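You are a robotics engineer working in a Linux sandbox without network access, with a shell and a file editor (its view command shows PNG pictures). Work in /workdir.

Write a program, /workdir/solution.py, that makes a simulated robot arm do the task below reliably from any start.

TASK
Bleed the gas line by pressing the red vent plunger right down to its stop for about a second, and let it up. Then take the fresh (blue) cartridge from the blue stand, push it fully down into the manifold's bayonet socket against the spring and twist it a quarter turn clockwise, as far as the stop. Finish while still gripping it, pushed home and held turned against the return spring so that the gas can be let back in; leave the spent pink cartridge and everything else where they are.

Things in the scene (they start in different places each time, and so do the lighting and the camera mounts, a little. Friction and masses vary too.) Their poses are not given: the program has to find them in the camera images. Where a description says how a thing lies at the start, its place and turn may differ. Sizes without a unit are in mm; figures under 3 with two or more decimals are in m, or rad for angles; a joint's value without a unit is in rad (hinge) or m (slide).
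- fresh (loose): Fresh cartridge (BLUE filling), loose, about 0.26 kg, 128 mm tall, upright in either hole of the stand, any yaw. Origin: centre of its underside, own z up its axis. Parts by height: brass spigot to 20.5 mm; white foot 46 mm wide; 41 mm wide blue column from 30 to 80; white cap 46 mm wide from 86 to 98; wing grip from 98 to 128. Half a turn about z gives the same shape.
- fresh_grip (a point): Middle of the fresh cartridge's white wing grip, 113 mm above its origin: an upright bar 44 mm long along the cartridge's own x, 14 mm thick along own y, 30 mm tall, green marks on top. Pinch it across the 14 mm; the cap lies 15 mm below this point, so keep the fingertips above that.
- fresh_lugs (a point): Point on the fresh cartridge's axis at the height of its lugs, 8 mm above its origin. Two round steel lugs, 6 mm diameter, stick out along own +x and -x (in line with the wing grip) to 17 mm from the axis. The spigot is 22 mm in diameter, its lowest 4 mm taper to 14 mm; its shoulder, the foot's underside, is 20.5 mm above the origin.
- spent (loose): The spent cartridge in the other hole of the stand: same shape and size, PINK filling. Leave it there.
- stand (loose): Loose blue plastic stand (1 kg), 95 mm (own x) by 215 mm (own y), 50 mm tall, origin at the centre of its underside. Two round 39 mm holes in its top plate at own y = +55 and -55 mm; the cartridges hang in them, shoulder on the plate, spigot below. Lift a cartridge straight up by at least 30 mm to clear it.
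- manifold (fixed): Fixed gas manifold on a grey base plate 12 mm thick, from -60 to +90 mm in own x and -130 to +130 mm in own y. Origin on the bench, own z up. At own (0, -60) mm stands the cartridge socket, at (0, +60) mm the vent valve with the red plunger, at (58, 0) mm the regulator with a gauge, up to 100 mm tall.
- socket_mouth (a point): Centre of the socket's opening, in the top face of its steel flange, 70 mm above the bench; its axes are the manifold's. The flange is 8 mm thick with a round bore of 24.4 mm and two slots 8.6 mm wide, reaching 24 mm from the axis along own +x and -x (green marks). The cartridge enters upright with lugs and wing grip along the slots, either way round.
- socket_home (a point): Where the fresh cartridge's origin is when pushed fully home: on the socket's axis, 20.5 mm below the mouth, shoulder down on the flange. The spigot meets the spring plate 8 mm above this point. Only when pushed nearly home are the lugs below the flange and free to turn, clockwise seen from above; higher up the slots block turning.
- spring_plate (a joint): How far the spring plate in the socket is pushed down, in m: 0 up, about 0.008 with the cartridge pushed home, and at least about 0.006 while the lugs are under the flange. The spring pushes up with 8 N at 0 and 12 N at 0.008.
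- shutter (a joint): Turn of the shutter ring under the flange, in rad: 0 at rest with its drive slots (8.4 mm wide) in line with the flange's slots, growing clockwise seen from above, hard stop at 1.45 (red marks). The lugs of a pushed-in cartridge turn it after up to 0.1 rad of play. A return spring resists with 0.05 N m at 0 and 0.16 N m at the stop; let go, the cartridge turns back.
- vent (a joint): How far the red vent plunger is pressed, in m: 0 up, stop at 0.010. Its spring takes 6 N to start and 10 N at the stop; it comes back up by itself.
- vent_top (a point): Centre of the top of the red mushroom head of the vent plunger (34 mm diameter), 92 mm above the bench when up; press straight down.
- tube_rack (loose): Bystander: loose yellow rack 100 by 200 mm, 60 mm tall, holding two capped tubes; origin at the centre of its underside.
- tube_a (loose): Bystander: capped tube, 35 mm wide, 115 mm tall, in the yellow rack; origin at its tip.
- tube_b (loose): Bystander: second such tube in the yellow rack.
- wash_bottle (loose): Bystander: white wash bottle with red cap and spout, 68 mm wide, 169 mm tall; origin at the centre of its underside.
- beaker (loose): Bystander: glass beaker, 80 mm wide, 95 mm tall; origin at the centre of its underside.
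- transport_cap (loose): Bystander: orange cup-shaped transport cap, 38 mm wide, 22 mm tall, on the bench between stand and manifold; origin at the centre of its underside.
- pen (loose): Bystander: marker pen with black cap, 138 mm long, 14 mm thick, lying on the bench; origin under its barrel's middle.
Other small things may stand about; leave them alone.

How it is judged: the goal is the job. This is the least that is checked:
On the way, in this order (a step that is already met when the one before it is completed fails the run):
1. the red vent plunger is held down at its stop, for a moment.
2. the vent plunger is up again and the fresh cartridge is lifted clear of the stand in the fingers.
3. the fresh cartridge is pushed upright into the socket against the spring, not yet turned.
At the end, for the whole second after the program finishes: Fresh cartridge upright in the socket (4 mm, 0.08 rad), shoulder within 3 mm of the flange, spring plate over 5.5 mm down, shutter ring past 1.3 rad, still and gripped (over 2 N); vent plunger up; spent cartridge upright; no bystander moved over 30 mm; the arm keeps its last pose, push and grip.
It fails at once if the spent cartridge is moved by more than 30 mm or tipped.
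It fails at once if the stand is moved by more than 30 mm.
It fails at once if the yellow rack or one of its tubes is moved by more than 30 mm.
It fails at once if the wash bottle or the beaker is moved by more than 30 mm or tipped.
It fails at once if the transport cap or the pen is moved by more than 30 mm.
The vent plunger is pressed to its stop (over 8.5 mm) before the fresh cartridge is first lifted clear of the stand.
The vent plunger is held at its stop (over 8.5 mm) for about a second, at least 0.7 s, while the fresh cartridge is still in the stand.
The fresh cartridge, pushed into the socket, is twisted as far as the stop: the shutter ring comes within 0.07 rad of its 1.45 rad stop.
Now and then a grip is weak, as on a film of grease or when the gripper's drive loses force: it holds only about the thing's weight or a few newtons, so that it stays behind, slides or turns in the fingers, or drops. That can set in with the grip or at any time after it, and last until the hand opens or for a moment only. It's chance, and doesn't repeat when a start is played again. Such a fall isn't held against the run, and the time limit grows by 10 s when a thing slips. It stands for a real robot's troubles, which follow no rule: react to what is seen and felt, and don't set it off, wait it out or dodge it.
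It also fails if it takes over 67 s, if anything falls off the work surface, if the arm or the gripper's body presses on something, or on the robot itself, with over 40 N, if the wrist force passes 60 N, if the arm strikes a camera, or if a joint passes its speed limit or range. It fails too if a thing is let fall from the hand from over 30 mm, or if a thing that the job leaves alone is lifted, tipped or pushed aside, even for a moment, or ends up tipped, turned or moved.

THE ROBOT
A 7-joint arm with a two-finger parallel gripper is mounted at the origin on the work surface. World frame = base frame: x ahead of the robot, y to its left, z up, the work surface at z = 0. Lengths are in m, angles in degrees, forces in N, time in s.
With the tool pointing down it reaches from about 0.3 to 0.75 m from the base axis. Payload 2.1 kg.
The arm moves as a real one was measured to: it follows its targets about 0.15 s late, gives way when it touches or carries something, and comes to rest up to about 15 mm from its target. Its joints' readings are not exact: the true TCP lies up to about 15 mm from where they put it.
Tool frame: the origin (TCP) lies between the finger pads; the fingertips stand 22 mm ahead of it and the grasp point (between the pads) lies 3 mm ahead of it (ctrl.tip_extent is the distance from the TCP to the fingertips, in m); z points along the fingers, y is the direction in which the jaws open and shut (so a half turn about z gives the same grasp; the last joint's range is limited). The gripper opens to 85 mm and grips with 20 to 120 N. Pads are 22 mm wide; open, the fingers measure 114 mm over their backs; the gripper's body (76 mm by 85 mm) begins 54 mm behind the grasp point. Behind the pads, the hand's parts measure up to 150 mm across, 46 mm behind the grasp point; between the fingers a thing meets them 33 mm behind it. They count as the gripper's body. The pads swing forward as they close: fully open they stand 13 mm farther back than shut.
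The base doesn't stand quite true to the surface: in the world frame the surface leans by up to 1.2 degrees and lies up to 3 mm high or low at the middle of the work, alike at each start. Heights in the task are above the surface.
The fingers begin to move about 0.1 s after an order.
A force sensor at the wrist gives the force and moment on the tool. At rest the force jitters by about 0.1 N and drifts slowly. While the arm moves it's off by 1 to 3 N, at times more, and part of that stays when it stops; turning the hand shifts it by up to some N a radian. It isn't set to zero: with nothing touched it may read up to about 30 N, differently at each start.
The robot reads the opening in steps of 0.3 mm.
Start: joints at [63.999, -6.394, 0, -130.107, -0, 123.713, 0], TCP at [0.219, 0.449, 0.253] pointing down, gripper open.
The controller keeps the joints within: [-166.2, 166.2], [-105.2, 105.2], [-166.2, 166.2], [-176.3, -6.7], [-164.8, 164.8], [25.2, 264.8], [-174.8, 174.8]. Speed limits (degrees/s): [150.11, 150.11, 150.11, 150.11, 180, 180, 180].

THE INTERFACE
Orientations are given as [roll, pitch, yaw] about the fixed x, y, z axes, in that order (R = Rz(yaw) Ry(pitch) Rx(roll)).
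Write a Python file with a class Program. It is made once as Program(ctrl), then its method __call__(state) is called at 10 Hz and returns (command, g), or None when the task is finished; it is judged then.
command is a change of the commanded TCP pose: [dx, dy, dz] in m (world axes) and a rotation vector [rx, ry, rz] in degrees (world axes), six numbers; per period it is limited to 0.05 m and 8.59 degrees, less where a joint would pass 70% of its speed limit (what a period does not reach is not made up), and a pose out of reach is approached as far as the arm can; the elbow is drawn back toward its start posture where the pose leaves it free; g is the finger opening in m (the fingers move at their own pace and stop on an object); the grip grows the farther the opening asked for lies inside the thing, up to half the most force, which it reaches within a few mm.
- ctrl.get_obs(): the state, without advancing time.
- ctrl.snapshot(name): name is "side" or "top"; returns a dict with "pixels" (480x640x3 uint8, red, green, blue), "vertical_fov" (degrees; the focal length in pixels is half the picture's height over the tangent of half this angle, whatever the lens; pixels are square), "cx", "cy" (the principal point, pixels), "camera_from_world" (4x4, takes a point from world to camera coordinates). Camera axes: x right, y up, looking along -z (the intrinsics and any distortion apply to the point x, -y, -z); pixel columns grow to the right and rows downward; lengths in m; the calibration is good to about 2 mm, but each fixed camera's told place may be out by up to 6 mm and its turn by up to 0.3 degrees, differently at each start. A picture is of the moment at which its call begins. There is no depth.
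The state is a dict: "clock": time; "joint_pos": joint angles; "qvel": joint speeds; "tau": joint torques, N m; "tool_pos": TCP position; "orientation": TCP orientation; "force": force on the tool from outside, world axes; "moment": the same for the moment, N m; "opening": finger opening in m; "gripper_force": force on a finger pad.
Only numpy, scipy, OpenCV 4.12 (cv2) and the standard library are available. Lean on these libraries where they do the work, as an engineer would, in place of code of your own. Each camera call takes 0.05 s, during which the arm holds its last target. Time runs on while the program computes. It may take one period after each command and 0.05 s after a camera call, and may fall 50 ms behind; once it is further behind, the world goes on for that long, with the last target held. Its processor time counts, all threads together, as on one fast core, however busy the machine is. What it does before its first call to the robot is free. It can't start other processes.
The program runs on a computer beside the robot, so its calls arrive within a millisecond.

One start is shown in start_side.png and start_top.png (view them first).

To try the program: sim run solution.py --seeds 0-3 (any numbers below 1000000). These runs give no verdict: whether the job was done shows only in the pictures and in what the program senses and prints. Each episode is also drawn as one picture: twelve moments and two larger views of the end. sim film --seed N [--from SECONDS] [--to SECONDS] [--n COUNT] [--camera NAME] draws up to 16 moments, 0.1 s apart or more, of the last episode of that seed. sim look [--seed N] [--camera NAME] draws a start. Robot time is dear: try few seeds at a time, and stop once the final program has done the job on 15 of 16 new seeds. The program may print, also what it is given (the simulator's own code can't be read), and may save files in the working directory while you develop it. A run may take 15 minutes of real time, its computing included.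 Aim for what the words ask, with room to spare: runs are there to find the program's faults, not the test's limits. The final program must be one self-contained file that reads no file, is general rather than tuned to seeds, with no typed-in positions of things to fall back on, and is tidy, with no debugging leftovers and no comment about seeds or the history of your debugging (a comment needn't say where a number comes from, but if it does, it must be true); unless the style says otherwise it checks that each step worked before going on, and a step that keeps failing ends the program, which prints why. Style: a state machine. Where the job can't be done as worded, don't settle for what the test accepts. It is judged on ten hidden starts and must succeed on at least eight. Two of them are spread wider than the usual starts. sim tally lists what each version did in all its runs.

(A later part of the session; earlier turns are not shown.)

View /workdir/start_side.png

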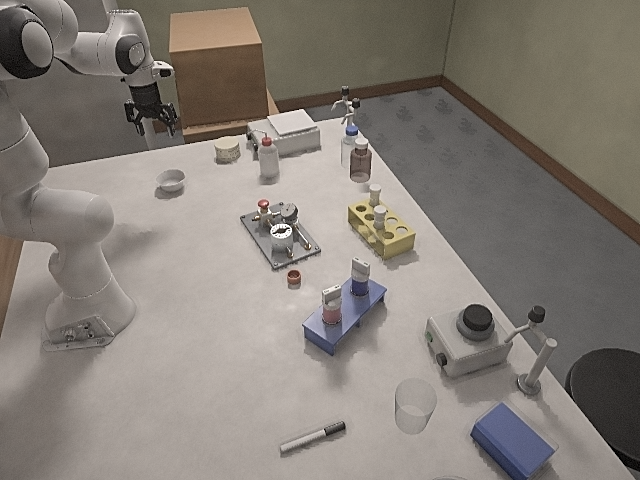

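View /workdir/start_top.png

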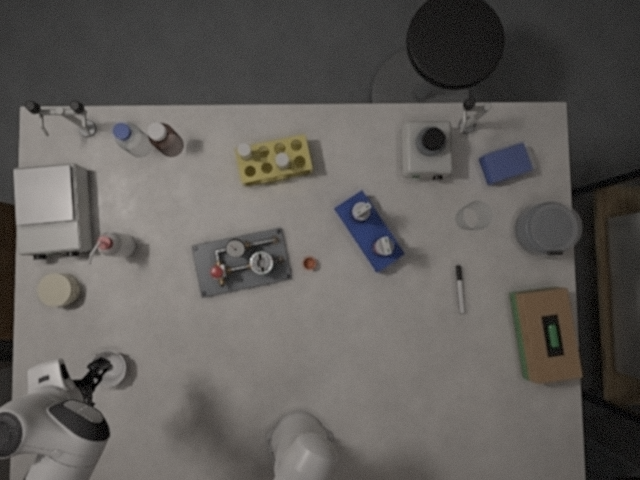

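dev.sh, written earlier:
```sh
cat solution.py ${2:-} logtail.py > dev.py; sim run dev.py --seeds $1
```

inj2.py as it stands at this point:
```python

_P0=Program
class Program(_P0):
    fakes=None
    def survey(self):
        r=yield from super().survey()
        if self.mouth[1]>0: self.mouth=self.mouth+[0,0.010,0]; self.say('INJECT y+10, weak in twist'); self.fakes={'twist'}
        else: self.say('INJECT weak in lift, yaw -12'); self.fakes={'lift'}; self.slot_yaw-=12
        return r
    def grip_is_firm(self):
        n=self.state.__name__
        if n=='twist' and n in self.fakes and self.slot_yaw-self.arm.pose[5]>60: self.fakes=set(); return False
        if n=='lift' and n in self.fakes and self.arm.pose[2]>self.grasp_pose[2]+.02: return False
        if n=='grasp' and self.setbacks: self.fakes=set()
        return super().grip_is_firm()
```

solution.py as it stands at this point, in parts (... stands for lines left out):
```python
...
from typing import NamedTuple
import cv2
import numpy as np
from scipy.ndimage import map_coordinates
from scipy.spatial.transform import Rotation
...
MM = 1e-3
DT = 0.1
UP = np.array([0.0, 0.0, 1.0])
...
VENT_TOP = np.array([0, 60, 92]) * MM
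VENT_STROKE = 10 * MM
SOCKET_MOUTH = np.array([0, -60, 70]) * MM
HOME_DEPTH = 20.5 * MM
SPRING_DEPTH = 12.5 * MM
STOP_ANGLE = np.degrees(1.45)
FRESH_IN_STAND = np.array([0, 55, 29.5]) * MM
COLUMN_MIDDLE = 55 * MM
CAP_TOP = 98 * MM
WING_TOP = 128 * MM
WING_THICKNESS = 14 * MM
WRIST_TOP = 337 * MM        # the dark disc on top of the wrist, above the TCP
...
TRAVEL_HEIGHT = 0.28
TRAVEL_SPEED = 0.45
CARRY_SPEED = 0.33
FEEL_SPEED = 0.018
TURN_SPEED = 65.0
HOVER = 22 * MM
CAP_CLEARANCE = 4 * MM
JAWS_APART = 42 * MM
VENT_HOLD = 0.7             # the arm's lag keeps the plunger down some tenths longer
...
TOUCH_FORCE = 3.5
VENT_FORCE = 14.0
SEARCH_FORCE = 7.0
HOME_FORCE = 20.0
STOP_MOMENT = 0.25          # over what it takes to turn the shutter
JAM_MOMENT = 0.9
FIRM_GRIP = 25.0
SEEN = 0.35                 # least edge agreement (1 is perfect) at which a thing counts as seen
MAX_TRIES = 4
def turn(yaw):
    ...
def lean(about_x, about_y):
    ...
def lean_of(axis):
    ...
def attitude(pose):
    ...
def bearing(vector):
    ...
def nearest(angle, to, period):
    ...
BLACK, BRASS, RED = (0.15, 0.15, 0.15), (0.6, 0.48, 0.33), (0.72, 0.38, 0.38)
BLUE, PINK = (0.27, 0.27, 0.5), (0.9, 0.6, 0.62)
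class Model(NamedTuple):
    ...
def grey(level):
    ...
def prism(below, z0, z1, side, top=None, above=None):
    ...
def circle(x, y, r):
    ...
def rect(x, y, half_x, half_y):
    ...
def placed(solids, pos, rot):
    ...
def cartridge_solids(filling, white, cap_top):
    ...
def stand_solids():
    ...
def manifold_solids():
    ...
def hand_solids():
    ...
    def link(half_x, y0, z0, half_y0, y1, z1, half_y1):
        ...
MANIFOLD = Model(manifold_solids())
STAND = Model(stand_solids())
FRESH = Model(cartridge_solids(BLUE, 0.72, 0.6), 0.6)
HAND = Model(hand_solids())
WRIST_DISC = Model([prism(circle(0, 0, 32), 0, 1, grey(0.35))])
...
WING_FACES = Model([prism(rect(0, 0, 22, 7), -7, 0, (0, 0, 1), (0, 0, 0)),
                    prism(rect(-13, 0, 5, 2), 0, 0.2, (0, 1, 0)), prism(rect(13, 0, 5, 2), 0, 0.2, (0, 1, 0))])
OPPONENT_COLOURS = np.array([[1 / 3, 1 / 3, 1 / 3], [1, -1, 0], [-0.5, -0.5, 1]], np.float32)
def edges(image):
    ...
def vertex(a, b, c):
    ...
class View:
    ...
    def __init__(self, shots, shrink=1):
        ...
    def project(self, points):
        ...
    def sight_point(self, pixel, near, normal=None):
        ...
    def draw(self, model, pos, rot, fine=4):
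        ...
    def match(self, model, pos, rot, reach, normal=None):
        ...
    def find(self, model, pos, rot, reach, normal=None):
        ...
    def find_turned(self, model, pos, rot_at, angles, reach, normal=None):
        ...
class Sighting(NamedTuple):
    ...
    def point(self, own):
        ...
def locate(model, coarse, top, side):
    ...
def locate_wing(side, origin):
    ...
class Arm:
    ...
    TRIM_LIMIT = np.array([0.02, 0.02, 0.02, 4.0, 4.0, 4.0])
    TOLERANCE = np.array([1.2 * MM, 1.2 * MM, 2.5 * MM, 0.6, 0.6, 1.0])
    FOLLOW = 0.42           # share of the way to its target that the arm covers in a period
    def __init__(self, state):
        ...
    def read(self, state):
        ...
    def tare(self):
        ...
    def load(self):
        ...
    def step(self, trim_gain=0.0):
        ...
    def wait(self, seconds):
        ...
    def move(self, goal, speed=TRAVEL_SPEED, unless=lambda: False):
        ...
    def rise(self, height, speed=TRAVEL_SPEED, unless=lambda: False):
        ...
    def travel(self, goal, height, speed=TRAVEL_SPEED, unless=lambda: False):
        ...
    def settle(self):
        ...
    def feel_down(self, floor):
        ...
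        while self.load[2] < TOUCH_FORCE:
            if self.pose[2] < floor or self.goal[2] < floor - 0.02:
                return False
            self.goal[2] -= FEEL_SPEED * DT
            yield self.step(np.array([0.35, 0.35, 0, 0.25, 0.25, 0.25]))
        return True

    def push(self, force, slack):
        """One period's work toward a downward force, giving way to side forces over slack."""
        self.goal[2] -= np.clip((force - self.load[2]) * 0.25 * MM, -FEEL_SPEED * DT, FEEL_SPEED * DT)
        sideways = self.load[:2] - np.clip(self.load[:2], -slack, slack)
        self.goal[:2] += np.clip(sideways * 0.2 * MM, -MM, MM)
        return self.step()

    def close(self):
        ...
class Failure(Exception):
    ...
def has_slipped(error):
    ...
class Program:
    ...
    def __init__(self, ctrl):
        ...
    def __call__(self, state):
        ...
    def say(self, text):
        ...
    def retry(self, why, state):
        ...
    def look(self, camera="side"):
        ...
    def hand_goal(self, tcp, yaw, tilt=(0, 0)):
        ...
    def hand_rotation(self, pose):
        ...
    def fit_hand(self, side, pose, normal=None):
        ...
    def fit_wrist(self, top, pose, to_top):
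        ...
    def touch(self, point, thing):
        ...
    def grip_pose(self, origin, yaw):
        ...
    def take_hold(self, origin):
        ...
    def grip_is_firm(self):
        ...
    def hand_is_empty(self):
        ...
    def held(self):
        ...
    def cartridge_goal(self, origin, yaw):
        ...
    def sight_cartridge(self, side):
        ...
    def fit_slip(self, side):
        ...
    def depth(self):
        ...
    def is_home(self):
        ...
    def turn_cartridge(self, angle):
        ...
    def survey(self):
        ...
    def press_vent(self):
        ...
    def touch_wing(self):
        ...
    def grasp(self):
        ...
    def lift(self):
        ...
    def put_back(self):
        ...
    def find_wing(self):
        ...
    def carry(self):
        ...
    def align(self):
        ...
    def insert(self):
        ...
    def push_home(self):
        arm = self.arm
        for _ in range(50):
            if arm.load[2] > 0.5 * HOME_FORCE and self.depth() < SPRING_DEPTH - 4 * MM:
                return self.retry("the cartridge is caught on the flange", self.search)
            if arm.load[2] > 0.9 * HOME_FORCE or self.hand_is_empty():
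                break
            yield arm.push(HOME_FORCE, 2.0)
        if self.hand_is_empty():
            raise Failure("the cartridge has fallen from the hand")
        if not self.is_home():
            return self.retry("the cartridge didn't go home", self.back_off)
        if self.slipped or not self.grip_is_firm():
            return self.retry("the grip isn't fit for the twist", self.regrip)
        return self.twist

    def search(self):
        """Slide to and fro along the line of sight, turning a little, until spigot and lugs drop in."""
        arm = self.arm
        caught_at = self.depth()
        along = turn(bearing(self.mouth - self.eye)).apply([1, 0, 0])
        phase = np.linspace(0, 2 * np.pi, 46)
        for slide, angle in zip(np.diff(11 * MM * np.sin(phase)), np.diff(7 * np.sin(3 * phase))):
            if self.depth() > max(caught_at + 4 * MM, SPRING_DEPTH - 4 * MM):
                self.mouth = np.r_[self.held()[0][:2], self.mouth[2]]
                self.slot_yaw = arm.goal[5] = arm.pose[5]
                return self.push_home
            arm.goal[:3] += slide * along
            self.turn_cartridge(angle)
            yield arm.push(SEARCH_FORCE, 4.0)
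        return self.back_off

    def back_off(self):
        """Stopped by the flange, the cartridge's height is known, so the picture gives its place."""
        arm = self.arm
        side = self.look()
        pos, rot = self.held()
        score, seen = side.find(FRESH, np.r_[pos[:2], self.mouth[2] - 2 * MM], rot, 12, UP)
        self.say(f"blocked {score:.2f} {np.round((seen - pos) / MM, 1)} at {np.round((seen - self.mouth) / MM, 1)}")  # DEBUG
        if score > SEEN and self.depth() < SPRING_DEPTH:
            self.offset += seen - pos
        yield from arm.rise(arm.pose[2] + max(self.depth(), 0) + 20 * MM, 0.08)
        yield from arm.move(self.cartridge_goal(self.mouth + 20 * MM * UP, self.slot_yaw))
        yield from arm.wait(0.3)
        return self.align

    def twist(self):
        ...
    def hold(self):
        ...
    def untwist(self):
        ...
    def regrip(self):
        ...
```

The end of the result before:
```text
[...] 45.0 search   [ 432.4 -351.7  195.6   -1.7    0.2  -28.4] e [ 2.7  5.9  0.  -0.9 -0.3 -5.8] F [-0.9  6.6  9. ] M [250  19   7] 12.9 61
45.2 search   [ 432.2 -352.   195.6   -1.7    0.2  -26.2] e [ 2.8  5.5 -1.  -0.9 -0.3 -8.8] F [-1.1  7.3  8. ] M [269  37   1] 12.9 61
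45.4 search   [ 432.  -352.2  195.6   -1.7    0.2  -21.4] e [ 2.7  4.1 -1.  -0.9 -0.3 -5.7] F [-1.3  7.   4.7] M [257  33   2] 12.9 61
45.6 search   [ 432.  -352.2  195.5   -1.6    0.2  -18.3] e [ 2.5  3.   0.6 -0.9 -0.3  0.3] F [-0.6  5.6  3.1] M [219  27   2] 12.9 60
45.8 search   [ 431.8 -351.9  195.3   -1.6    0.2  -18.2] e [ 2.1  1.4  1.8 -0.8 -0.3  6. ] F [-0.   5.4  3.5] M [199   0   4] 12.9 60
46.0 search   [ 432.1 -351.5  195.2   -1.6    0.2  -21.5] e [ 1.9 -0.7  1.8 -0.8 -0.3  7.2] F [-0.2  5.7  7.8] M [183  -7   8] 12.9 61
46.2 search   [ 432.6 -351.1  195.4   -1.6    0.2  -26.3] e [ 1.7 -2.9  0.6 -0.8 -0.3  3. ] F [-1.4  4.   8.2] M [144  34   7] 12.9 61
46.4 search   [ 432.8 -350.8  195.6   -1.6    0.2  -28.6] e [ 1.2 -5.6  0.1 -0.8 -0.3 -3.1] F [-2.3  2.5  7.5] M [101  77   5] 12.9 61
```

```bash
cd /workdir; python3 - <<'E'
s=open('solution.py').read()
def rep(a,b):
    global s
    assert s.count(a)==1,(s.count(a),a); s=s.replace(a,b)
def between(a,b,new):
    global s
    i=s.index(a); j=s.index(b,i); s=s[:i]+new+s[j:]
between('    def push(self','    def close','''    def push(self, force, slack, track=0.0):
        """One period's work toward a downward force, giving way to side forces over slack.

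        With track, the arm also keeps to its goal in the directions in which nothing stops it.
        """
        self.goal[2] -= np.clip((force - self.load[2]) * 0.25 * MM, -FEEL_SPEED * DT, FEEL_SPEED * DT)
        sideways = self.load[:2] - np.clip(self.load[:2], -slack, slack)
        self.goal[:2] += np.clip(sideways * 0.2 * MM, -MM, MM)
        return self.step(track * np.r_[sideways == 0, 0, 0.5, 0.5, 0])

''')
between('    def search','    def back_off','''    def search(self):
        """Slide to and fro along the line of sight until the spigot drops in; let the lugs steer the yaw."""
        arm = self.arm
        caught_at = self.depth()
        along = turn(bearing(self.mouth - self.eye)).apply([1, 0, 0])
        for slide in np.diff(10 * MM * np.sin(np.linspace(0, 2 * np.pi, 41))):
            if self.depth() > max(caught_at + 4 * MM, SPRING_DEPTH - 4 * MM):
                self.mouth = np.r_[self.held()[0][:2], self.mouth[2]]
                self.slot_yaw = arm.goal[5]
                return self.push_home
            if abs(arm.load[5]) > 0.06:
                self.turn_cartridge(0.6 * np.sign(arm.load[5]))
            elif self.depth() < caught_at + 2.5 * MM:
                arm.goal[:3] += slide * along
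            yield arm.push(SEARCH_FORCE, 2.5, track=0.3)
        return self.back_off

''')
rep("yield arm.push(HOME_FORCE, 2.0)","yield arm.push(HOME_FORCE, 1.5, track=0.2)")
rep("self.mouth[2] - 2 * MM], rot","self.mouth[2] - np.clip(self.depth(), 0, 5 * MM)], rot")
open('solution.py','w').write(s)
E
sed -i "s/self.say('INJECT weak in lift, yaw -12'); self.fakes={'lift'}; self.slot_yaw-=12/self.say('INJECT yaw -11'); self.fakes=set(); self.slot_yaw-=11/" inj2.py; sh dev.sh 6-7 inj2.py | grep -v touch
```

```text
seed 6: ran (53.22 s, 0.82 s of it while the program computed)
  peaks (forces smoothed over 0.04 s; joint_speed as a share of its limit): {'wrist_N': 22.37, 'joint_speed': 0.34}
  printed:
      0.3 s  manifold 0.81 [0.413 0.097 0.076] -4.9 stand 0.69 [ 0.601 -0.196  0.162] 172
      0.3 s  INJECT y+10, weak in twist
      0.3 s  press_vent
     11.4 s  vent pressed 10.2 mm with 16 N
     19.6 s  grasp
     25.2 s  lift
     26.3 s  cartridge 0.71 [ 1.2 -0.6 -0. ] grip 59 12.9
     26.3 s  carry
     30.0 s  align
     30.0 s  cartridge 0.92 [1.  0.9 1.2] grip 59 12.9
     31.3 s  cartridge 0.93 [ 0.3 -0.5 -0.5] grip 59 12.9
     32.3 s  insert
     33.2 s  entry at [1.3 0.2 0.3]
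     33.2 s  push_home
     33.6 s  the cartridge is caught on the flange
     33.6 s  search
     37.2 s  push_home
     38.4 s  home? 0.82 [1.2 0.3 0.4] depth 20.4 load [-1.410e+00  1.630e+00  1.856e+01  5.400e-01  5.700e-01 -1.000e-02]
     38.4 s  twist
     40.3 s  the grip went weak during the twist
     40.3 s  untwist
     42.1 s  regrip
     45.7 s  push_home
     47.4 s  home? 0.83 [ 2.4 -0.1  0.2] depth 20.7 load [-8.60e-01  1.16e+00  1.80e+01  3.50e-01  2.10e-01  1.00e-02]
     47.4 s  twist
     51.1 s  hold
     51.9 s  home? 0.77 [1.  0.  0.1] depth 20.2 load [-0.14  4.01 19.93  1.55 -0.29  0.85]
     51.9 s  done: turned 91 degrees, held with 20 N and 0.85 N m
    data/run_2482411.pkl
seed 7: ran (41.7 s, 0.85 s of it while the program computed)
  peaks (forces smoothed over 0.04 s; joint_speed as a share of its limit): {'wrist_N': 19.2, 'joint_speed': 0.34}
  printed:
      0.3 s  manifold 0.76 [ 0.433 -0.339  0.073] -10.7 stand 0.70 [0.493 0.107 0.161] 56
      0.3 s  INJECT yaw -11
      0.3 s  press_vent
     12.7 s  vent pressed 10.1 mm with 18 N
     20.4 s  grasp
     24.1 s  lift
     25.2 s  cartridge 0.70 [-1.2  0.6  0.4] grip 59 12.9
     25.2 s  carry
     29.3 s  align
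     29.3 s  cartridge 0.70 [ 3.8 -0.3  0.5] grip 59 12.9
     30.9 s  cartridge 0.67 [-0.2  0.1  0. ] grip 59 12.9
     32.0 s  insert
     32.9 s  entry at [-2.9  3.9  0.3]
     32.9 s  push_home
     33.5 s  the cartridge is caught on the flange
     33.5 s  search
     34.7 s  push_home
     36.5 s  home? 0.75 [-0.3  0.8  0.5] depth 19.7 load [-1.59 -0.02 18.32  0.04  0.82  0.03]
     36.5 s  twist
     39.5 s  hold
     40.4 s  home? 0.67 [ 1.2 -0.2  0.1] depth 19.7 load [ 0.68  1.89 20.12  0.76 -0.39  0.63]
     40.4 s  done: turned 87 degrees, held with 20 N and 0.63 N m
    data/run_1365689.pkl
seed 6 drawn, picture: /workdir/pics/film_15_6.png
seed 7 drawn, picture: /workdir/pics/film_15_7.png
2 run
```

```bash
cd /workdir; cat > pt.py <<'E'
import sys,pickle,numpy as np
np.set_printoptions(precision=1,suppress=True,linewidth=220)
log,shots,V=pickle.load(open(sys.argv[1],'rb')); a,b=map(float,sys.argv[2:4]); k=np.array([1e3]*3+[1]*3); f0=None
for l in log:
    if a<=l['clock']<=b:
        if f0 is None: f0=l['force']
        print('%.1f %-6s'%(l['clock'],l['state'][:6]),l['pose'][:3]*1e3,'e',(l['pose']-l['goal'])*k,'trim',l['trim']*k,'F',l['force']-f0)
E
python3 pt.py data/run_1365689.pkl 29.2 33.6; python3 pt.py data/run_1365689.pkl 7.5 13
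```

```text
29.2 carry  [ 434.2 -351.7  232.4] e [-0.9 -1.8 -7.8 -0.6  0.4  0.2] trim [ 2.7 -0.9 -1.5 -0.8 -1.2 -0.9] F [0. 0. 0.]
29.3 align  [ 434.7 -352.2  232.7] e [-0.  -2.2 -4.8 -0.7  0.3  0.2] trim [ 2.7 -0.9 -1.5 -0.8 -1.2 -0.9] F [-0.1 -0.4 -0.1]
29.4 align  [ 434.8 -352.2  232.7] e [ 1.  -2.3  1.7 -0.6  0.2  0.2] trim [ 2.7 -0.9 -1.5 -0.8 -1.2 -0.9] F [ 0.  -0.4 -0.1]
29.6 align  [ 434.8 -352.2  232.6] e [ 2.1 -2.3  9.4 -0.6  0.2  0.2] trim [ 2.7 -0.9 -1.5 -0.8 -1.2 -0.9] F [ 0.3 -0.5  0. ]
29.6 align  [ 434.  -352.   230.7] e [ 2.4 -2.1 14.  -0.6  0.2  0.2] trim [ 2.7 -0.9 -1.5 -0.8 -1.2 -0.9] F [-0.3 -1.   0.7]
29.8 align  [ 432.1 -351.2  225. ] e [ 0.8 -1.4 11.  -0.6  0.2  0.1] trim [ 2.7 -0.9 -1.5 -0.8 -1.2 -0.9] F [ 0.3 -0.6  0.2]
29.9 align  [ 430.1 -350.6  216.9] e [-1.2 -0.8  2.9 -0.6  0.3  0.1] trim [ 2.7 -0.9 -1.5 -0.8 -1.2 -0.9] F [-0.3 -0.7 -0.8]
29.9 align  [ 429.2 -350.6  210.4] e [-2.  -0.8 -3.6 -0.6  0.3  0. ] trim [ 2.7 -0.9 -1.5 -0.8 -1.2 -0.9] F [-0.1 -0.3 -0.4]
30.1 align  [ 429.6 -350.9  208.1] e [-1.7 -1.1 -5.9 -0.6  0.3  0. ] trim [ 2.7 -0.9 -1.5 -0.8 -1.2 -0.9] F [ 0.2 -0.3 -0.6]
30.1 align  [ 430.1 -351.1  208.2] e [-1.1 -1.3 -5.8 -0.6  0.2  0. ] trim [ 3.2 -0.4  1.  -0.6 -1.3 -0.9] F [-0.2 -0.4 -0.3]
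30.2 align  [ 430.3 -351.1  208.2] e [-0.9 -1.2 -5.8 -0.6  0.1  0. ] trim [ 3.5  0.   3.3 -0.3 -1.3 -0.9] F [-0.1 -0.4  0.1]
30.4 align  [ 430.4 -351.   208.1] e [-0.8 -1.1 -5.8 -0.6  0.1  0. ] trim [ 3.9  0.4  5.5 -0.1 -1.4 -0.9] F [-0.4 -0.6 -0.4]
30.4 align  [ 431.1 -350.9  208.7] e [-0.2 -1.  -5.3 -0.5 -0.1 -0.1] trim [ 3.9  0.8  7.4  0.1 -1.3 -0.9] F [-0.1 -0.3 -0.3]
30.6 align  [ 432.4 -351.2  210.5] e [ 1.2 -1.4 -3.5 -0.5 -0.3 -0.1] trim [ 3.5  1.2  8.7  0.2 -1.2 -0.9] F [ 0.2 -0.4 -0.5]
30.6 align  [ 433.7 -351.7  212.8] e [ 2.5 -1.8 -1.1 -0.6 -0.6 -0.2] trim [ 2.7  1.9  9.1  0.4 -1.  -0.8] F [ 0.3 -0.  -0.4]
30.8 align  [ 434.5 -352.   214.7] e [ 3.2 -2.1  0.7 -0.6 -0.9 -0.3] trim [ 1.6  2.6  8.9  0.7 -0.7 -0.7] F [-0.5 -0.4 -0.2]
30.9 align  [ 434.7 -352.   215.5] e [ 3.4 -2.2  1.6 -0.6 -1.  -0.3] trim [ 1.6  2.6  8.9  0.7 -0.7 -0.7] F [-0.  -0.7 -0.3]
30.9 align  [ 434.6 -352.   215.6] e [ 3.3 -2.1  3.6 -0.6 -1.  -0.3] trim [ 1.6  2.6  8.9  0.7 -0.7 -0.7] F [-0.1 -0.6 -0.6]
31.1 align  [ 434.6 -351.9  215.5] e [ 3.1 -1.9  5.5 -0.6 -1.  -0.3] trim [ 1.6  2.6  8.9  0.7 -0.7 -0.7] F [ 0.1 -0.6 -0.6]
31.2 align  [ 434.6 -351.8  215.5] e [ 3.1 -1.8  5.5 -0.6 -1.  -0.3] trim [ 1.6  2.6  8.9  0.7 -0.7 -0.7] F [-0.  -0.7 -0.4]
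31.3 align  [ 434.7 -351.7  215.4] e [ 3.2 -1.7  5.5 -0.5 -1.  -0.3] trim [ 1.6  2.6  8.9  0.7 -0.7 -0.7] F [-0.  -0.6 -0.4]
31.4 align  [ 434.7 -351.6  215.4] e [ 3.2 -1.7  5.4 -0.5 -1.  -0.3] trim [ 1.6  2.6  8.9  0.7 -0.7 -0.7] F [ 0.  -0.6 -0.2]
31.5 align  [ 434.7 -351.6  215.4] e [ 3.2 -1.6  5.4 -0.5 -1.  -0.3] trim [ 0.4  3.2  7.1  0.8 -0.4 -0.6] F [ 0.  -0.5 -0.4]
31.6 align  [ 434.7 -351.6  215.4] e [ 3.2 -1.6  5.4 -0.5 -1.  -0.3] trim [-0.7  3.8  5.3  1.  -0.  -0.5] F [ 0.  -0.8 -0.3]
31.7 align  [ 434.1 -351.1  215. ] e [ 2.7 -1.1  5.  -0.4 -0.9 -0.3] trim [-1.7  4.1  3.6  1.1  0.3 -0.4] F [-0.2 -0.7  0.2]
31.8 align  [ 433.1 -350.2  213.6] e [ 1.6 -0.2  3.6 -0.2 -0.6 -0.3] trim [-2.2  4.2  2.4  1.2  0.5 -0.3] F [ 0.  -0.3 -0.2]
31.9 align  [ 432.2 -349.4  211.6] e [ 0.7  0.6  1.7  0.1 -0.3 -0.3] trim [-2.2  4.2  2.4  1.2  0.5 -0.3] F [ 0.  -0.4 -0.7]
32.0 insert [ 431.6 -348.9  209.7] e [ 0.1  1.1  1.5  0.2 -0.1 -0.3] trim [-2.3  3.8  2.4  1.1  0.5 -0.2] F [-0.3 -0.4 -0.5]
32.1 insert [ 431.4 -348.7  208.5] e [-0.1  1.3  2.1  0.3 -0.  -0.3] trim [-2.2  3.4  2.4  1.1  0.6 -0.2] F [ 0.1 -0.5 -0.1]
32.2 insert [ 431.3 -348.6  207.9] e [-0.2  1.3  3.4  0.4 -0.  -0.3] trim [-2.2  3.   2.4  1.   0.6 -0.1] F [ 0.1 -0.6 -0. ]
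32.3 insert [ 431.1 -348.6  206.9] e [-0.4  1.4  4.2  0.4  0.1 -0.3] trim [-2.   2.5  2.4  0.9  0.5 -0. ] F [-0.  -0.1 -0.1]
32.4 insert [ 430.7 -348.5  205.3] e [-0.8  1.5  4.3  0.5  0.2 -0.3] trim [-1.8  2.   2.4  0.7  0.5  0.1] F [ 0.2 -0.8 -0.1]
32.5 insert [ 430.3 -348.3  203.4] e [-1.2  1.7  4.2  0.7  0.4 -0.3] trim [-1.3  1.4  2.4  0.6  0.4  0.1] F [-0.1  0.2 -0.2]
32.6 insert [ 429.9 -348.   201.5] e [-1.6  1.9  4.1  0.8  0.5 -0.3] trim [-0.8  0.7  2.4  0.4  0.3  0.2] F [-0.2 -0.6 -0.4]
32.7 insert [ 429.7 -347.8  200.3] e [-1.8  2.1  4.7  0.9  0.6 -0.3] trim [-0.1 -0.1  2.4  0.2  0.1  0.3] F [ 0.3 -0.9  2.3]
32.8 insert [ 429.6 -347.9  200.3] e [-1.8  2.1  6.5  0.9  0.6 -0.3] trim [ 0.5 -0.8  2.4 -0.1 -0.   0.4] F [ 0.5 -1.1  2.8]
32.9 push_h [ 429.8 -348.   200.2] e [-1.7  2.   8.2  0.9  0.6 -0.3] trim [ 0.9 -1.2  2.4 -0.1 -0.1  0.4] F [-0.2 -0.5  3.5]
33.0 push_h [ 430.5 -348.6  198.9] e [-1.   1.3  8.7  0.8  0.4 -0.3] trim [ 1.1 -1.5  2.4 -0.2 -0.1  0.4] F [ 0.5 -1.2  1.6]
33.1 push_h [ 431.7 -350.   196.3] e [ 0.3 -0.1  7.9  0.6  0.2 -0.4] trim [ 1.  -1.4  2.4 -0.3 -0.1  0.4] F [ 0.7 -1.5  1.1]
33.2 push_h [ 431.9 -351.   194.7] e [ 0.5 -1.   8.1  0.5  0.2 -0.4] trim [ 0.9 -1.2  2.4 -0.3 -0.2  0.4] F [-0.3 -1.2  5.6]
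33.3 push_h [ 432.  -351.1  194.7] e [ 0.5 -1.2 10.   0.4  0.2 -0.3] trim [ 0.8 -1.   2.4 -0.4 -0.2  0.4] F [-0.7 -0.8  7.2]
33.4 push_h [ 432.1 -351.1  194.7] e [ 0.6 -1.1 11.7  0.4  0.2 -0.3] trim [ 0.7 -0.8  2.4 -0.4 -0.2  0.4] F [-0.7 -0.8  8.2]
33.5 search [ 432.1 -351.   194.6] e [ 0.7 -1.1 10.6  0.4  0.2 -0.8] trim [ 0.5 -0.5  2.4 -0.5 -0.2  0.4] F [-1.1 -0.7 10.4]
33.6 search [ 432.2 -351.   194.4] e [ 0.7 -1.1  9.   0.3  0.2 -1.4] trim [ 0.3 -0.1  2.4 -0.5 -0.2  0.4] F [-1.6 -0.4 11.9]
7.5 press_ [ 459.2 -225.7  128.8] e [ 0.7 -0.1  7.5  0.2  0.1  0. ] trim [ 3.8 -0.6  1.7 -0.2 -1.5  0.5] F [0. 0. 0.]
7.6 press_ [ 459.2 -225.7  126.8] e [ 0.7 -0.2  7.3  0.2  0.1  0. ] trim [ 3.6 -0.5  1.7 -0.2 -1.5  0.5] F [0.5 0.4 0.3]
7.7 press_ [ 459.1 -225.7  124.9] e [ 0.6 -0.1  7.2  0.2  0.   0. ] trim [ 3.4 -0.5  1.7 -0.3 -1.5  0.5] F [0.4 0.3 0.2]
7.8 press_ [ 458.9 -225.5  123.1] e [0.4 0.  7.2 0.2 0.  0. ] trim [ 3.2 -0.5  1.7 -0.3 -1.5  0.5] F [0.5 0.3 0.3]
7.9 press_ [ 458.6 -225.3  121.4] e [ 0.2  0.2  7.3  0.2 -0.   0. ] trim [ 3.1 -0.6  1.7 -0.4 -1.5  0.5] F [ 0.2  0.2 -0. ]
8.0 press_ [ 458.6 -225.3  120.7] e [ 0.2  0.2  3.7  0.2 -0.1  0. ] trim [ 3.1 -0.6  1.7 -0.4 -1.5  0.5] F [-1.8  1.1  5.9]
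8.1 press_ [ 458.6 -225.3  120.6] e [ 0.2  0.2 -2.8  0.3 -0.1 -0. ] trim [ 3.1 -0.6  1.7 -0.4 -1.5  0.5] F [-1.6  0.9  5.7]
8.2 press_ [ 458.6 -225.3  120.6] e [ 0.2  0.2 -9.2  0.3 -0.1 -0. ] trim [ 3.1 -0.6  1.7 -0.4 -1.5  0.5] F [-1.6  0.6  5.4]
8.3 press_ [ 459.1 -225.5  121.5] e [  0.7   0.  -11.2   0.3  -0.3  -0.1] trim [ 3.1 -0.6  1.7 -0.4 -1.5  0.5] F [ 0.3 -0.4 -0.2]
8.4 press_ [ 460.1 -225.3  123.5] e [ 2.1  1.8 -9.2  0.5 -0.6 -0. ] trim [ 3.1 -0.6  1.7 -0.4 -1.5  0.5] F [-0.1  0.2 -0.7]
8.5 press_ [ 461.8 -225.4  127.2] e [ 4.6  4.7 -5.5  0.8 -1.3  0. ] trim [ 3.1 -0.6  1.7 -0.4 -1.5  0.5] F [ 0.2  0.3 -0.1]
8.6 press_ [ 462.8 -226.2  130.4] e [ 6.1  5.6 -2.2  0.9 -1.8 -0. ] trim [ 3.1 -0.6  1.7 -0.4 -1.5  0.5] F [0.3 0.3 0.6]
8.7 press_ [ 462.2 -228.2  131.3] e [ 5.5  3.5 -1.4  0.7 -1.8  0.1] trim [ 3.1 -0.6  1.7 -0.4 -1.5  0.5] F [ 0.6 -0.  -0.3]
8.8 press_ [ 460.9 -230.6  131.3] e [ 4.3  1.1 -1.4  0.5 -1.7  0.2] trim [ 3.1 -0.6  1.7 -0.4 -1.5  0.5] F [-0.  -0.1 -0.4]
8.9 press_ [ 460.4 -231.6  131.2] e [ 3.7  0.1 -1.5  0.4 -1.6  0.2] trim [ 3.1 -0.6  1.7 -0.4 -1.5  0.5] F [ 0.3 -0.  -0.1]
9.0 press_ [ 460.5 -231.4  131.2] e [ 3.8  0.4 -1.5  0.4 -1.6  0.3] trim [ 1.8 -0.6  2.1 -0.5 -0.9  0.4] F [ 0.4  0.4 -0.2]
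9.1 press_ [ 460.7 -230.9  131.1] e [ 4.   0.8 -1.6  0.4 -1.6  0.4] trim [ 0.5 -0.8  2.6 -0.6 -0.4  0.2] F [ 0.4  0.3 -0.6]
9.2 press_ [ 460.6 -231.2  131.1] e [ 3.9  0.6 -1.6  0.3 -1.6  0.6] trim [-0.9 -0.9  3.2 -0.7  0.2 -0. ] F [ 0.5  0.3 -0.2]
9.3 press_ [ 460.2 -231.8  131. ] e [ 3.5  0.  -1.7  0.1 -1.5  0.9] trim [-2.1 -0.9  3.8 -0.7  0.7 -0.3] F [ 0.1  0.1 -0.1]
9.4 press_ [ 459.4 -232.1  130.9] e [ 2.7 -0.4 -1.8 -0.1 -1.2  1. ] trim [-3.1 -0.8  4.4 -0.7  1.1 -0.7] F [ 0.1  0.2 -0.3]
9.5 press_ [ 458.3 -232.1  131. ] e [ 1.6 -0.3 -1.7 -0.2 -0.8  0.8] trim [-3.6 -0.7  5.  -0.6  1.4 -0.9] F [ 0.  -0.1  0.1]
9.6 press_ [ 457.4 -231.9  131.6] e [ 0.8 -0.2 -1.1 -0.2 -0.3  0.5] trim [-3.6 -0.7  5.  -0.6  1.4 -0.9] F [0.2 0.7 0.1]
9.7 press_ [ 456.9 -231.9  132.2] e [ 0.2 -0.1  1.3 -0.1  0.   0.3] trim [-3.7 -0.6  5.  -0.6  1.4 -1. ] F [0.4 0.1 0.1]
9.8 press_ [ 456.7 -232.   132.7] e [ 0.  -0.2  3.6 -0.1  0.2  0.1] trim [-3.7 -0.5  5.  -0.6  1.3 -1. ] F [ 0.3 -0.1 -0.1]
9.9 press_ [ 456.4 -232.   132.6] e [-0.2 -0.2  5.3 -0.1  0.2  0. ] trim [-3.6 -0.4  5.  -0.6  1.3 -1. ] F [ 0.5 -0.1 -0.1]
10.0 press_ [ 456.3 -232.   132.5] e [-0.4 -0.3  7.  -0.   0.2 -0.1] trim [-3.5 -0.4  5.  -0.5  1.2 -1. ] F [ 0.3  0.2 -0.1]
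10.1 press_ [ 456.3 -232.   132.4] e [-0.4 -0.3  8.7  0.   0.2 -0.1] trim [-3.3 -0.3  5.  -0.5  1.1 -1. ] F [0.3 0.1 0. ]
10.2 press_ [ 456.1 -231.8  131.7] e [-0.6 -0.1  9.8  0.1  0.3 -0.1] trim [-3.1 -0.2  5.  -0.6  1.1 -1. ] F [ 0.1 -0.1 -0.3]
10.3 press_ [ 455.5 -231.5  130. ] e [-1.2  0.3  9.9  0.1  0.5 -0.1] trim [-2.7 -0.3  5.  -0.6  1.  -1. ] F [0.4 0.4 0.1]
10.4 press_ [ 454.8 -231.1  128. ] e [-1.9  0.7  9.7  0.2  0.7 -0.1] trim [-2.1 -0.6  5.  -0.7  0.8 -0.9] F [-0.1 -0.5  0.4]
10.5 press_ [ 454.1 -230.7  126.1] e [-2.5  1.1  9.6  0.3  0.8 -0.1] trim [-1.2 -0.9  5.  -0.7  0.6 -0.9] F [ 0.4 -0.1  0.1]
10.6 press_ [ 453.6 -230.4  124.5] e [-3.1  1.4  9.8  0.4  1.  -0.1] trim [-0.1 -1.4  5.  -0.9  0.3 -0.9] F [ 0.4 -0.1  0.1]
10.7 press_ [ 453.  -230.2  123. ] e [-3.7  1.6 10.1  0.5  1.2 -0.1] trim [ 1.2 -2.   5.  -1.   0.  -0.9] F [-0.1  0.3  0.1]
10.8 press_ [ 452.9 -230.1  121.6] e [-3.8  1.6 10.5  0.5  1.2 -0.1] trim [ 2.5 -2.6  5.  -1.1 -0.3 -0.9] F [-0.2  0.1  0.1]
10.9 press_ [ 453.3 -230.3  120.7] e [-3.4  1.4 11.4  0.5  1.1 -0.1] trim [ 2.5 -2.6  5.  -1.1 -0.3 -0.9] F [-2.3  1.3  5.7]
11.0 press_ [ 453.4 -230.4  120.7] e [-3.3  1.4 13.2  0.5  1.1 -0.1] trim [ 2.5 -2.6  5.  -1.1 -0.3 -0.9] F [-2.8  2.   5.7]
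11.1 press_ [ 453.4 -230.4  120.5] e [-3.3  1.4 14.8  0.5  1.1 -0.1] trim [ 2.5 -2.6  5.  -1.1 -0.3 -0.9] F [-2.9  1.8  5.9]
11.2 press_ [ 453.3 -230.3  119.8] e [-3.4  1.4 15.9  0.5  1.  -0.1] trim [ 2.5 -2.6  5.  -1.1 -0.3 -0.9] F [-3.1  1.7  6.6]
11.3 press_ [ 453.3 -230.3  118.3] e [-3.4  1.5 16.3  0.5  1.  -0.1] trim [ 2.5 -2.6  5.  -1.1 -0.3 -0.9] F [-3.2  1.5  6.8]
11.4 press_ [ 453.3 -230.3  116.8] e [-3.4  1.5 16.5  0.5  1.  -0.1] trim [ 2.5 -2.6  5.  -1.1 -0.3 -0.9] F [-3.1  1.7  7.1]
11.5 press_ [ 453.3 -230.3  115.3] e [-3.4  1.5 16.8  0.5  1.  -0.1] trim [ 2.5 -2.6  5.  -1.1 -0.3 -0.9] F [-3.   1.8  7.9]
11.6 press_ [ 453.3 -230.3  114.1] e [-3.4  1.5 17.4  0.5  1.  -0.1] trim [ 2.5 -2.6  5.  -1.1 -0.3 -0.9] F [-3.3  1.5  8.6]
11.7 press_ [ 453.3 -230.3  112.8] e [-3.4  1.5 17.9  0.5  1.  -0.1] trim [ 2.5 -2.6  5.  -1.1 -0.3 -0.9] F [-3.5  2.   9.2]
11.8 press_ [ 453.3 -230.2  111.5] e [-3.4  1.5 18.5  0.5  0.9 -0.1] trim [ 2.5 -2.6  5.  -1.1 -0.3 -0.9] F [-3.6  1.7  9.4]
11.9 press_ [ 453.4 -230.3  110.7] e [-3.3  1.5 19.4  0.5  0.9 -0.1] trim [ 2.5 -2.6  5.  -1.1 -0.3 -0.9] F [-6.2  3.5 14.1]
12.0 press_ [ 453.3 -230.2  110.6] e [-3.3  1.5 19.4  0.5  0.9 -0.1] trim [ 2.5 -2.6  5.  -1.1 -0.3 -0.9] F [-5.8  3.2 15.8]
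12.1 press_ [ 453.3 -230.2  110.6] e [-3.4  1.5 19.3  0.5  0.9 -0.1] trim [ 2.5 -2.6  5.  -1.1 -0.3 -0.9] F [-5.6  3.1 16.2]
12.2 press_ [ 453.3 -230.2  110.6] e [-3.4  1.5 19.3  0.5  0.9 -0.1] trim [ 2.5 -2.6  5.  -1.1 -0.3 -0.9] F [-5.7  3.1 16.5]
12.3 press_ [ 453.3 -230.2  110.6] e [-3.4  1.5 19.3  0.5  0.9 -0.1] trim [ 2.5 -2.6  5.  -1.1 -0.3 -0.9] F [-5.6  3.1 16.9]
12.4 press_ [ 453.3 -230.2  110.6] e [-3.4  1.5 19.3  0.5  0.9 -0.1] trim [ 2.5 -2.6  5.  -1.1 -0.3 -0.9] F [-5.7  3.1 17. ]
12.5 press_ [ 453.3 -230.2  110.6] e [-3.4  1.5 19.3  0.5  0.9 -0.1] trim [ 2.5 -2.6  5.  -1.1 -0.3 -0.9] F [-5.9  3.1 17.4]
12.6 press_ [ 453.3 -230.2  110.6] e [-3.4  1.5 19.3  0.5  0.9 -0.1] trim [ 2.5 -2.6  5.  -1.1 -0.3 -0.9] F [-5.6  3.2 17.3]
12.7 press_ [ 453.3 -230.2  110.6] e [-3.4  1.5 17.8  0.5  0.9 -0.1] trim [ 2.5 -2.6  5.  -1.1 -0.3 -0.9] F [-5.9  3.1 17.6]
12.8 press_ [ 453.3 -230.2  110.6] e [-3.4  1.5 13.9  0.5  0.9 -0.1] trim [ 2.5 -2.6  5.  -1.1 -0.3 -0.9] F [-5.7  3.2 17.7]
12.9 press_ [ 453.3 -230.2  110.6] e [-3.4  1.5  8.2  0.5  0.9 -0.1] trim [ 2.5 -2.6  5.  -1.1 -0.3 -0.9] F [-5.6  3.2 17.3]
13.0 press_ [ 453.4 -230.3  110.7] e [-3.3  1.5  1.3  0.5  0.9 -0.1] trim [ 2.5 -2.6  5.  -1.1 -0.3 -0.9] F [-5.   2.8 13.2]
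```

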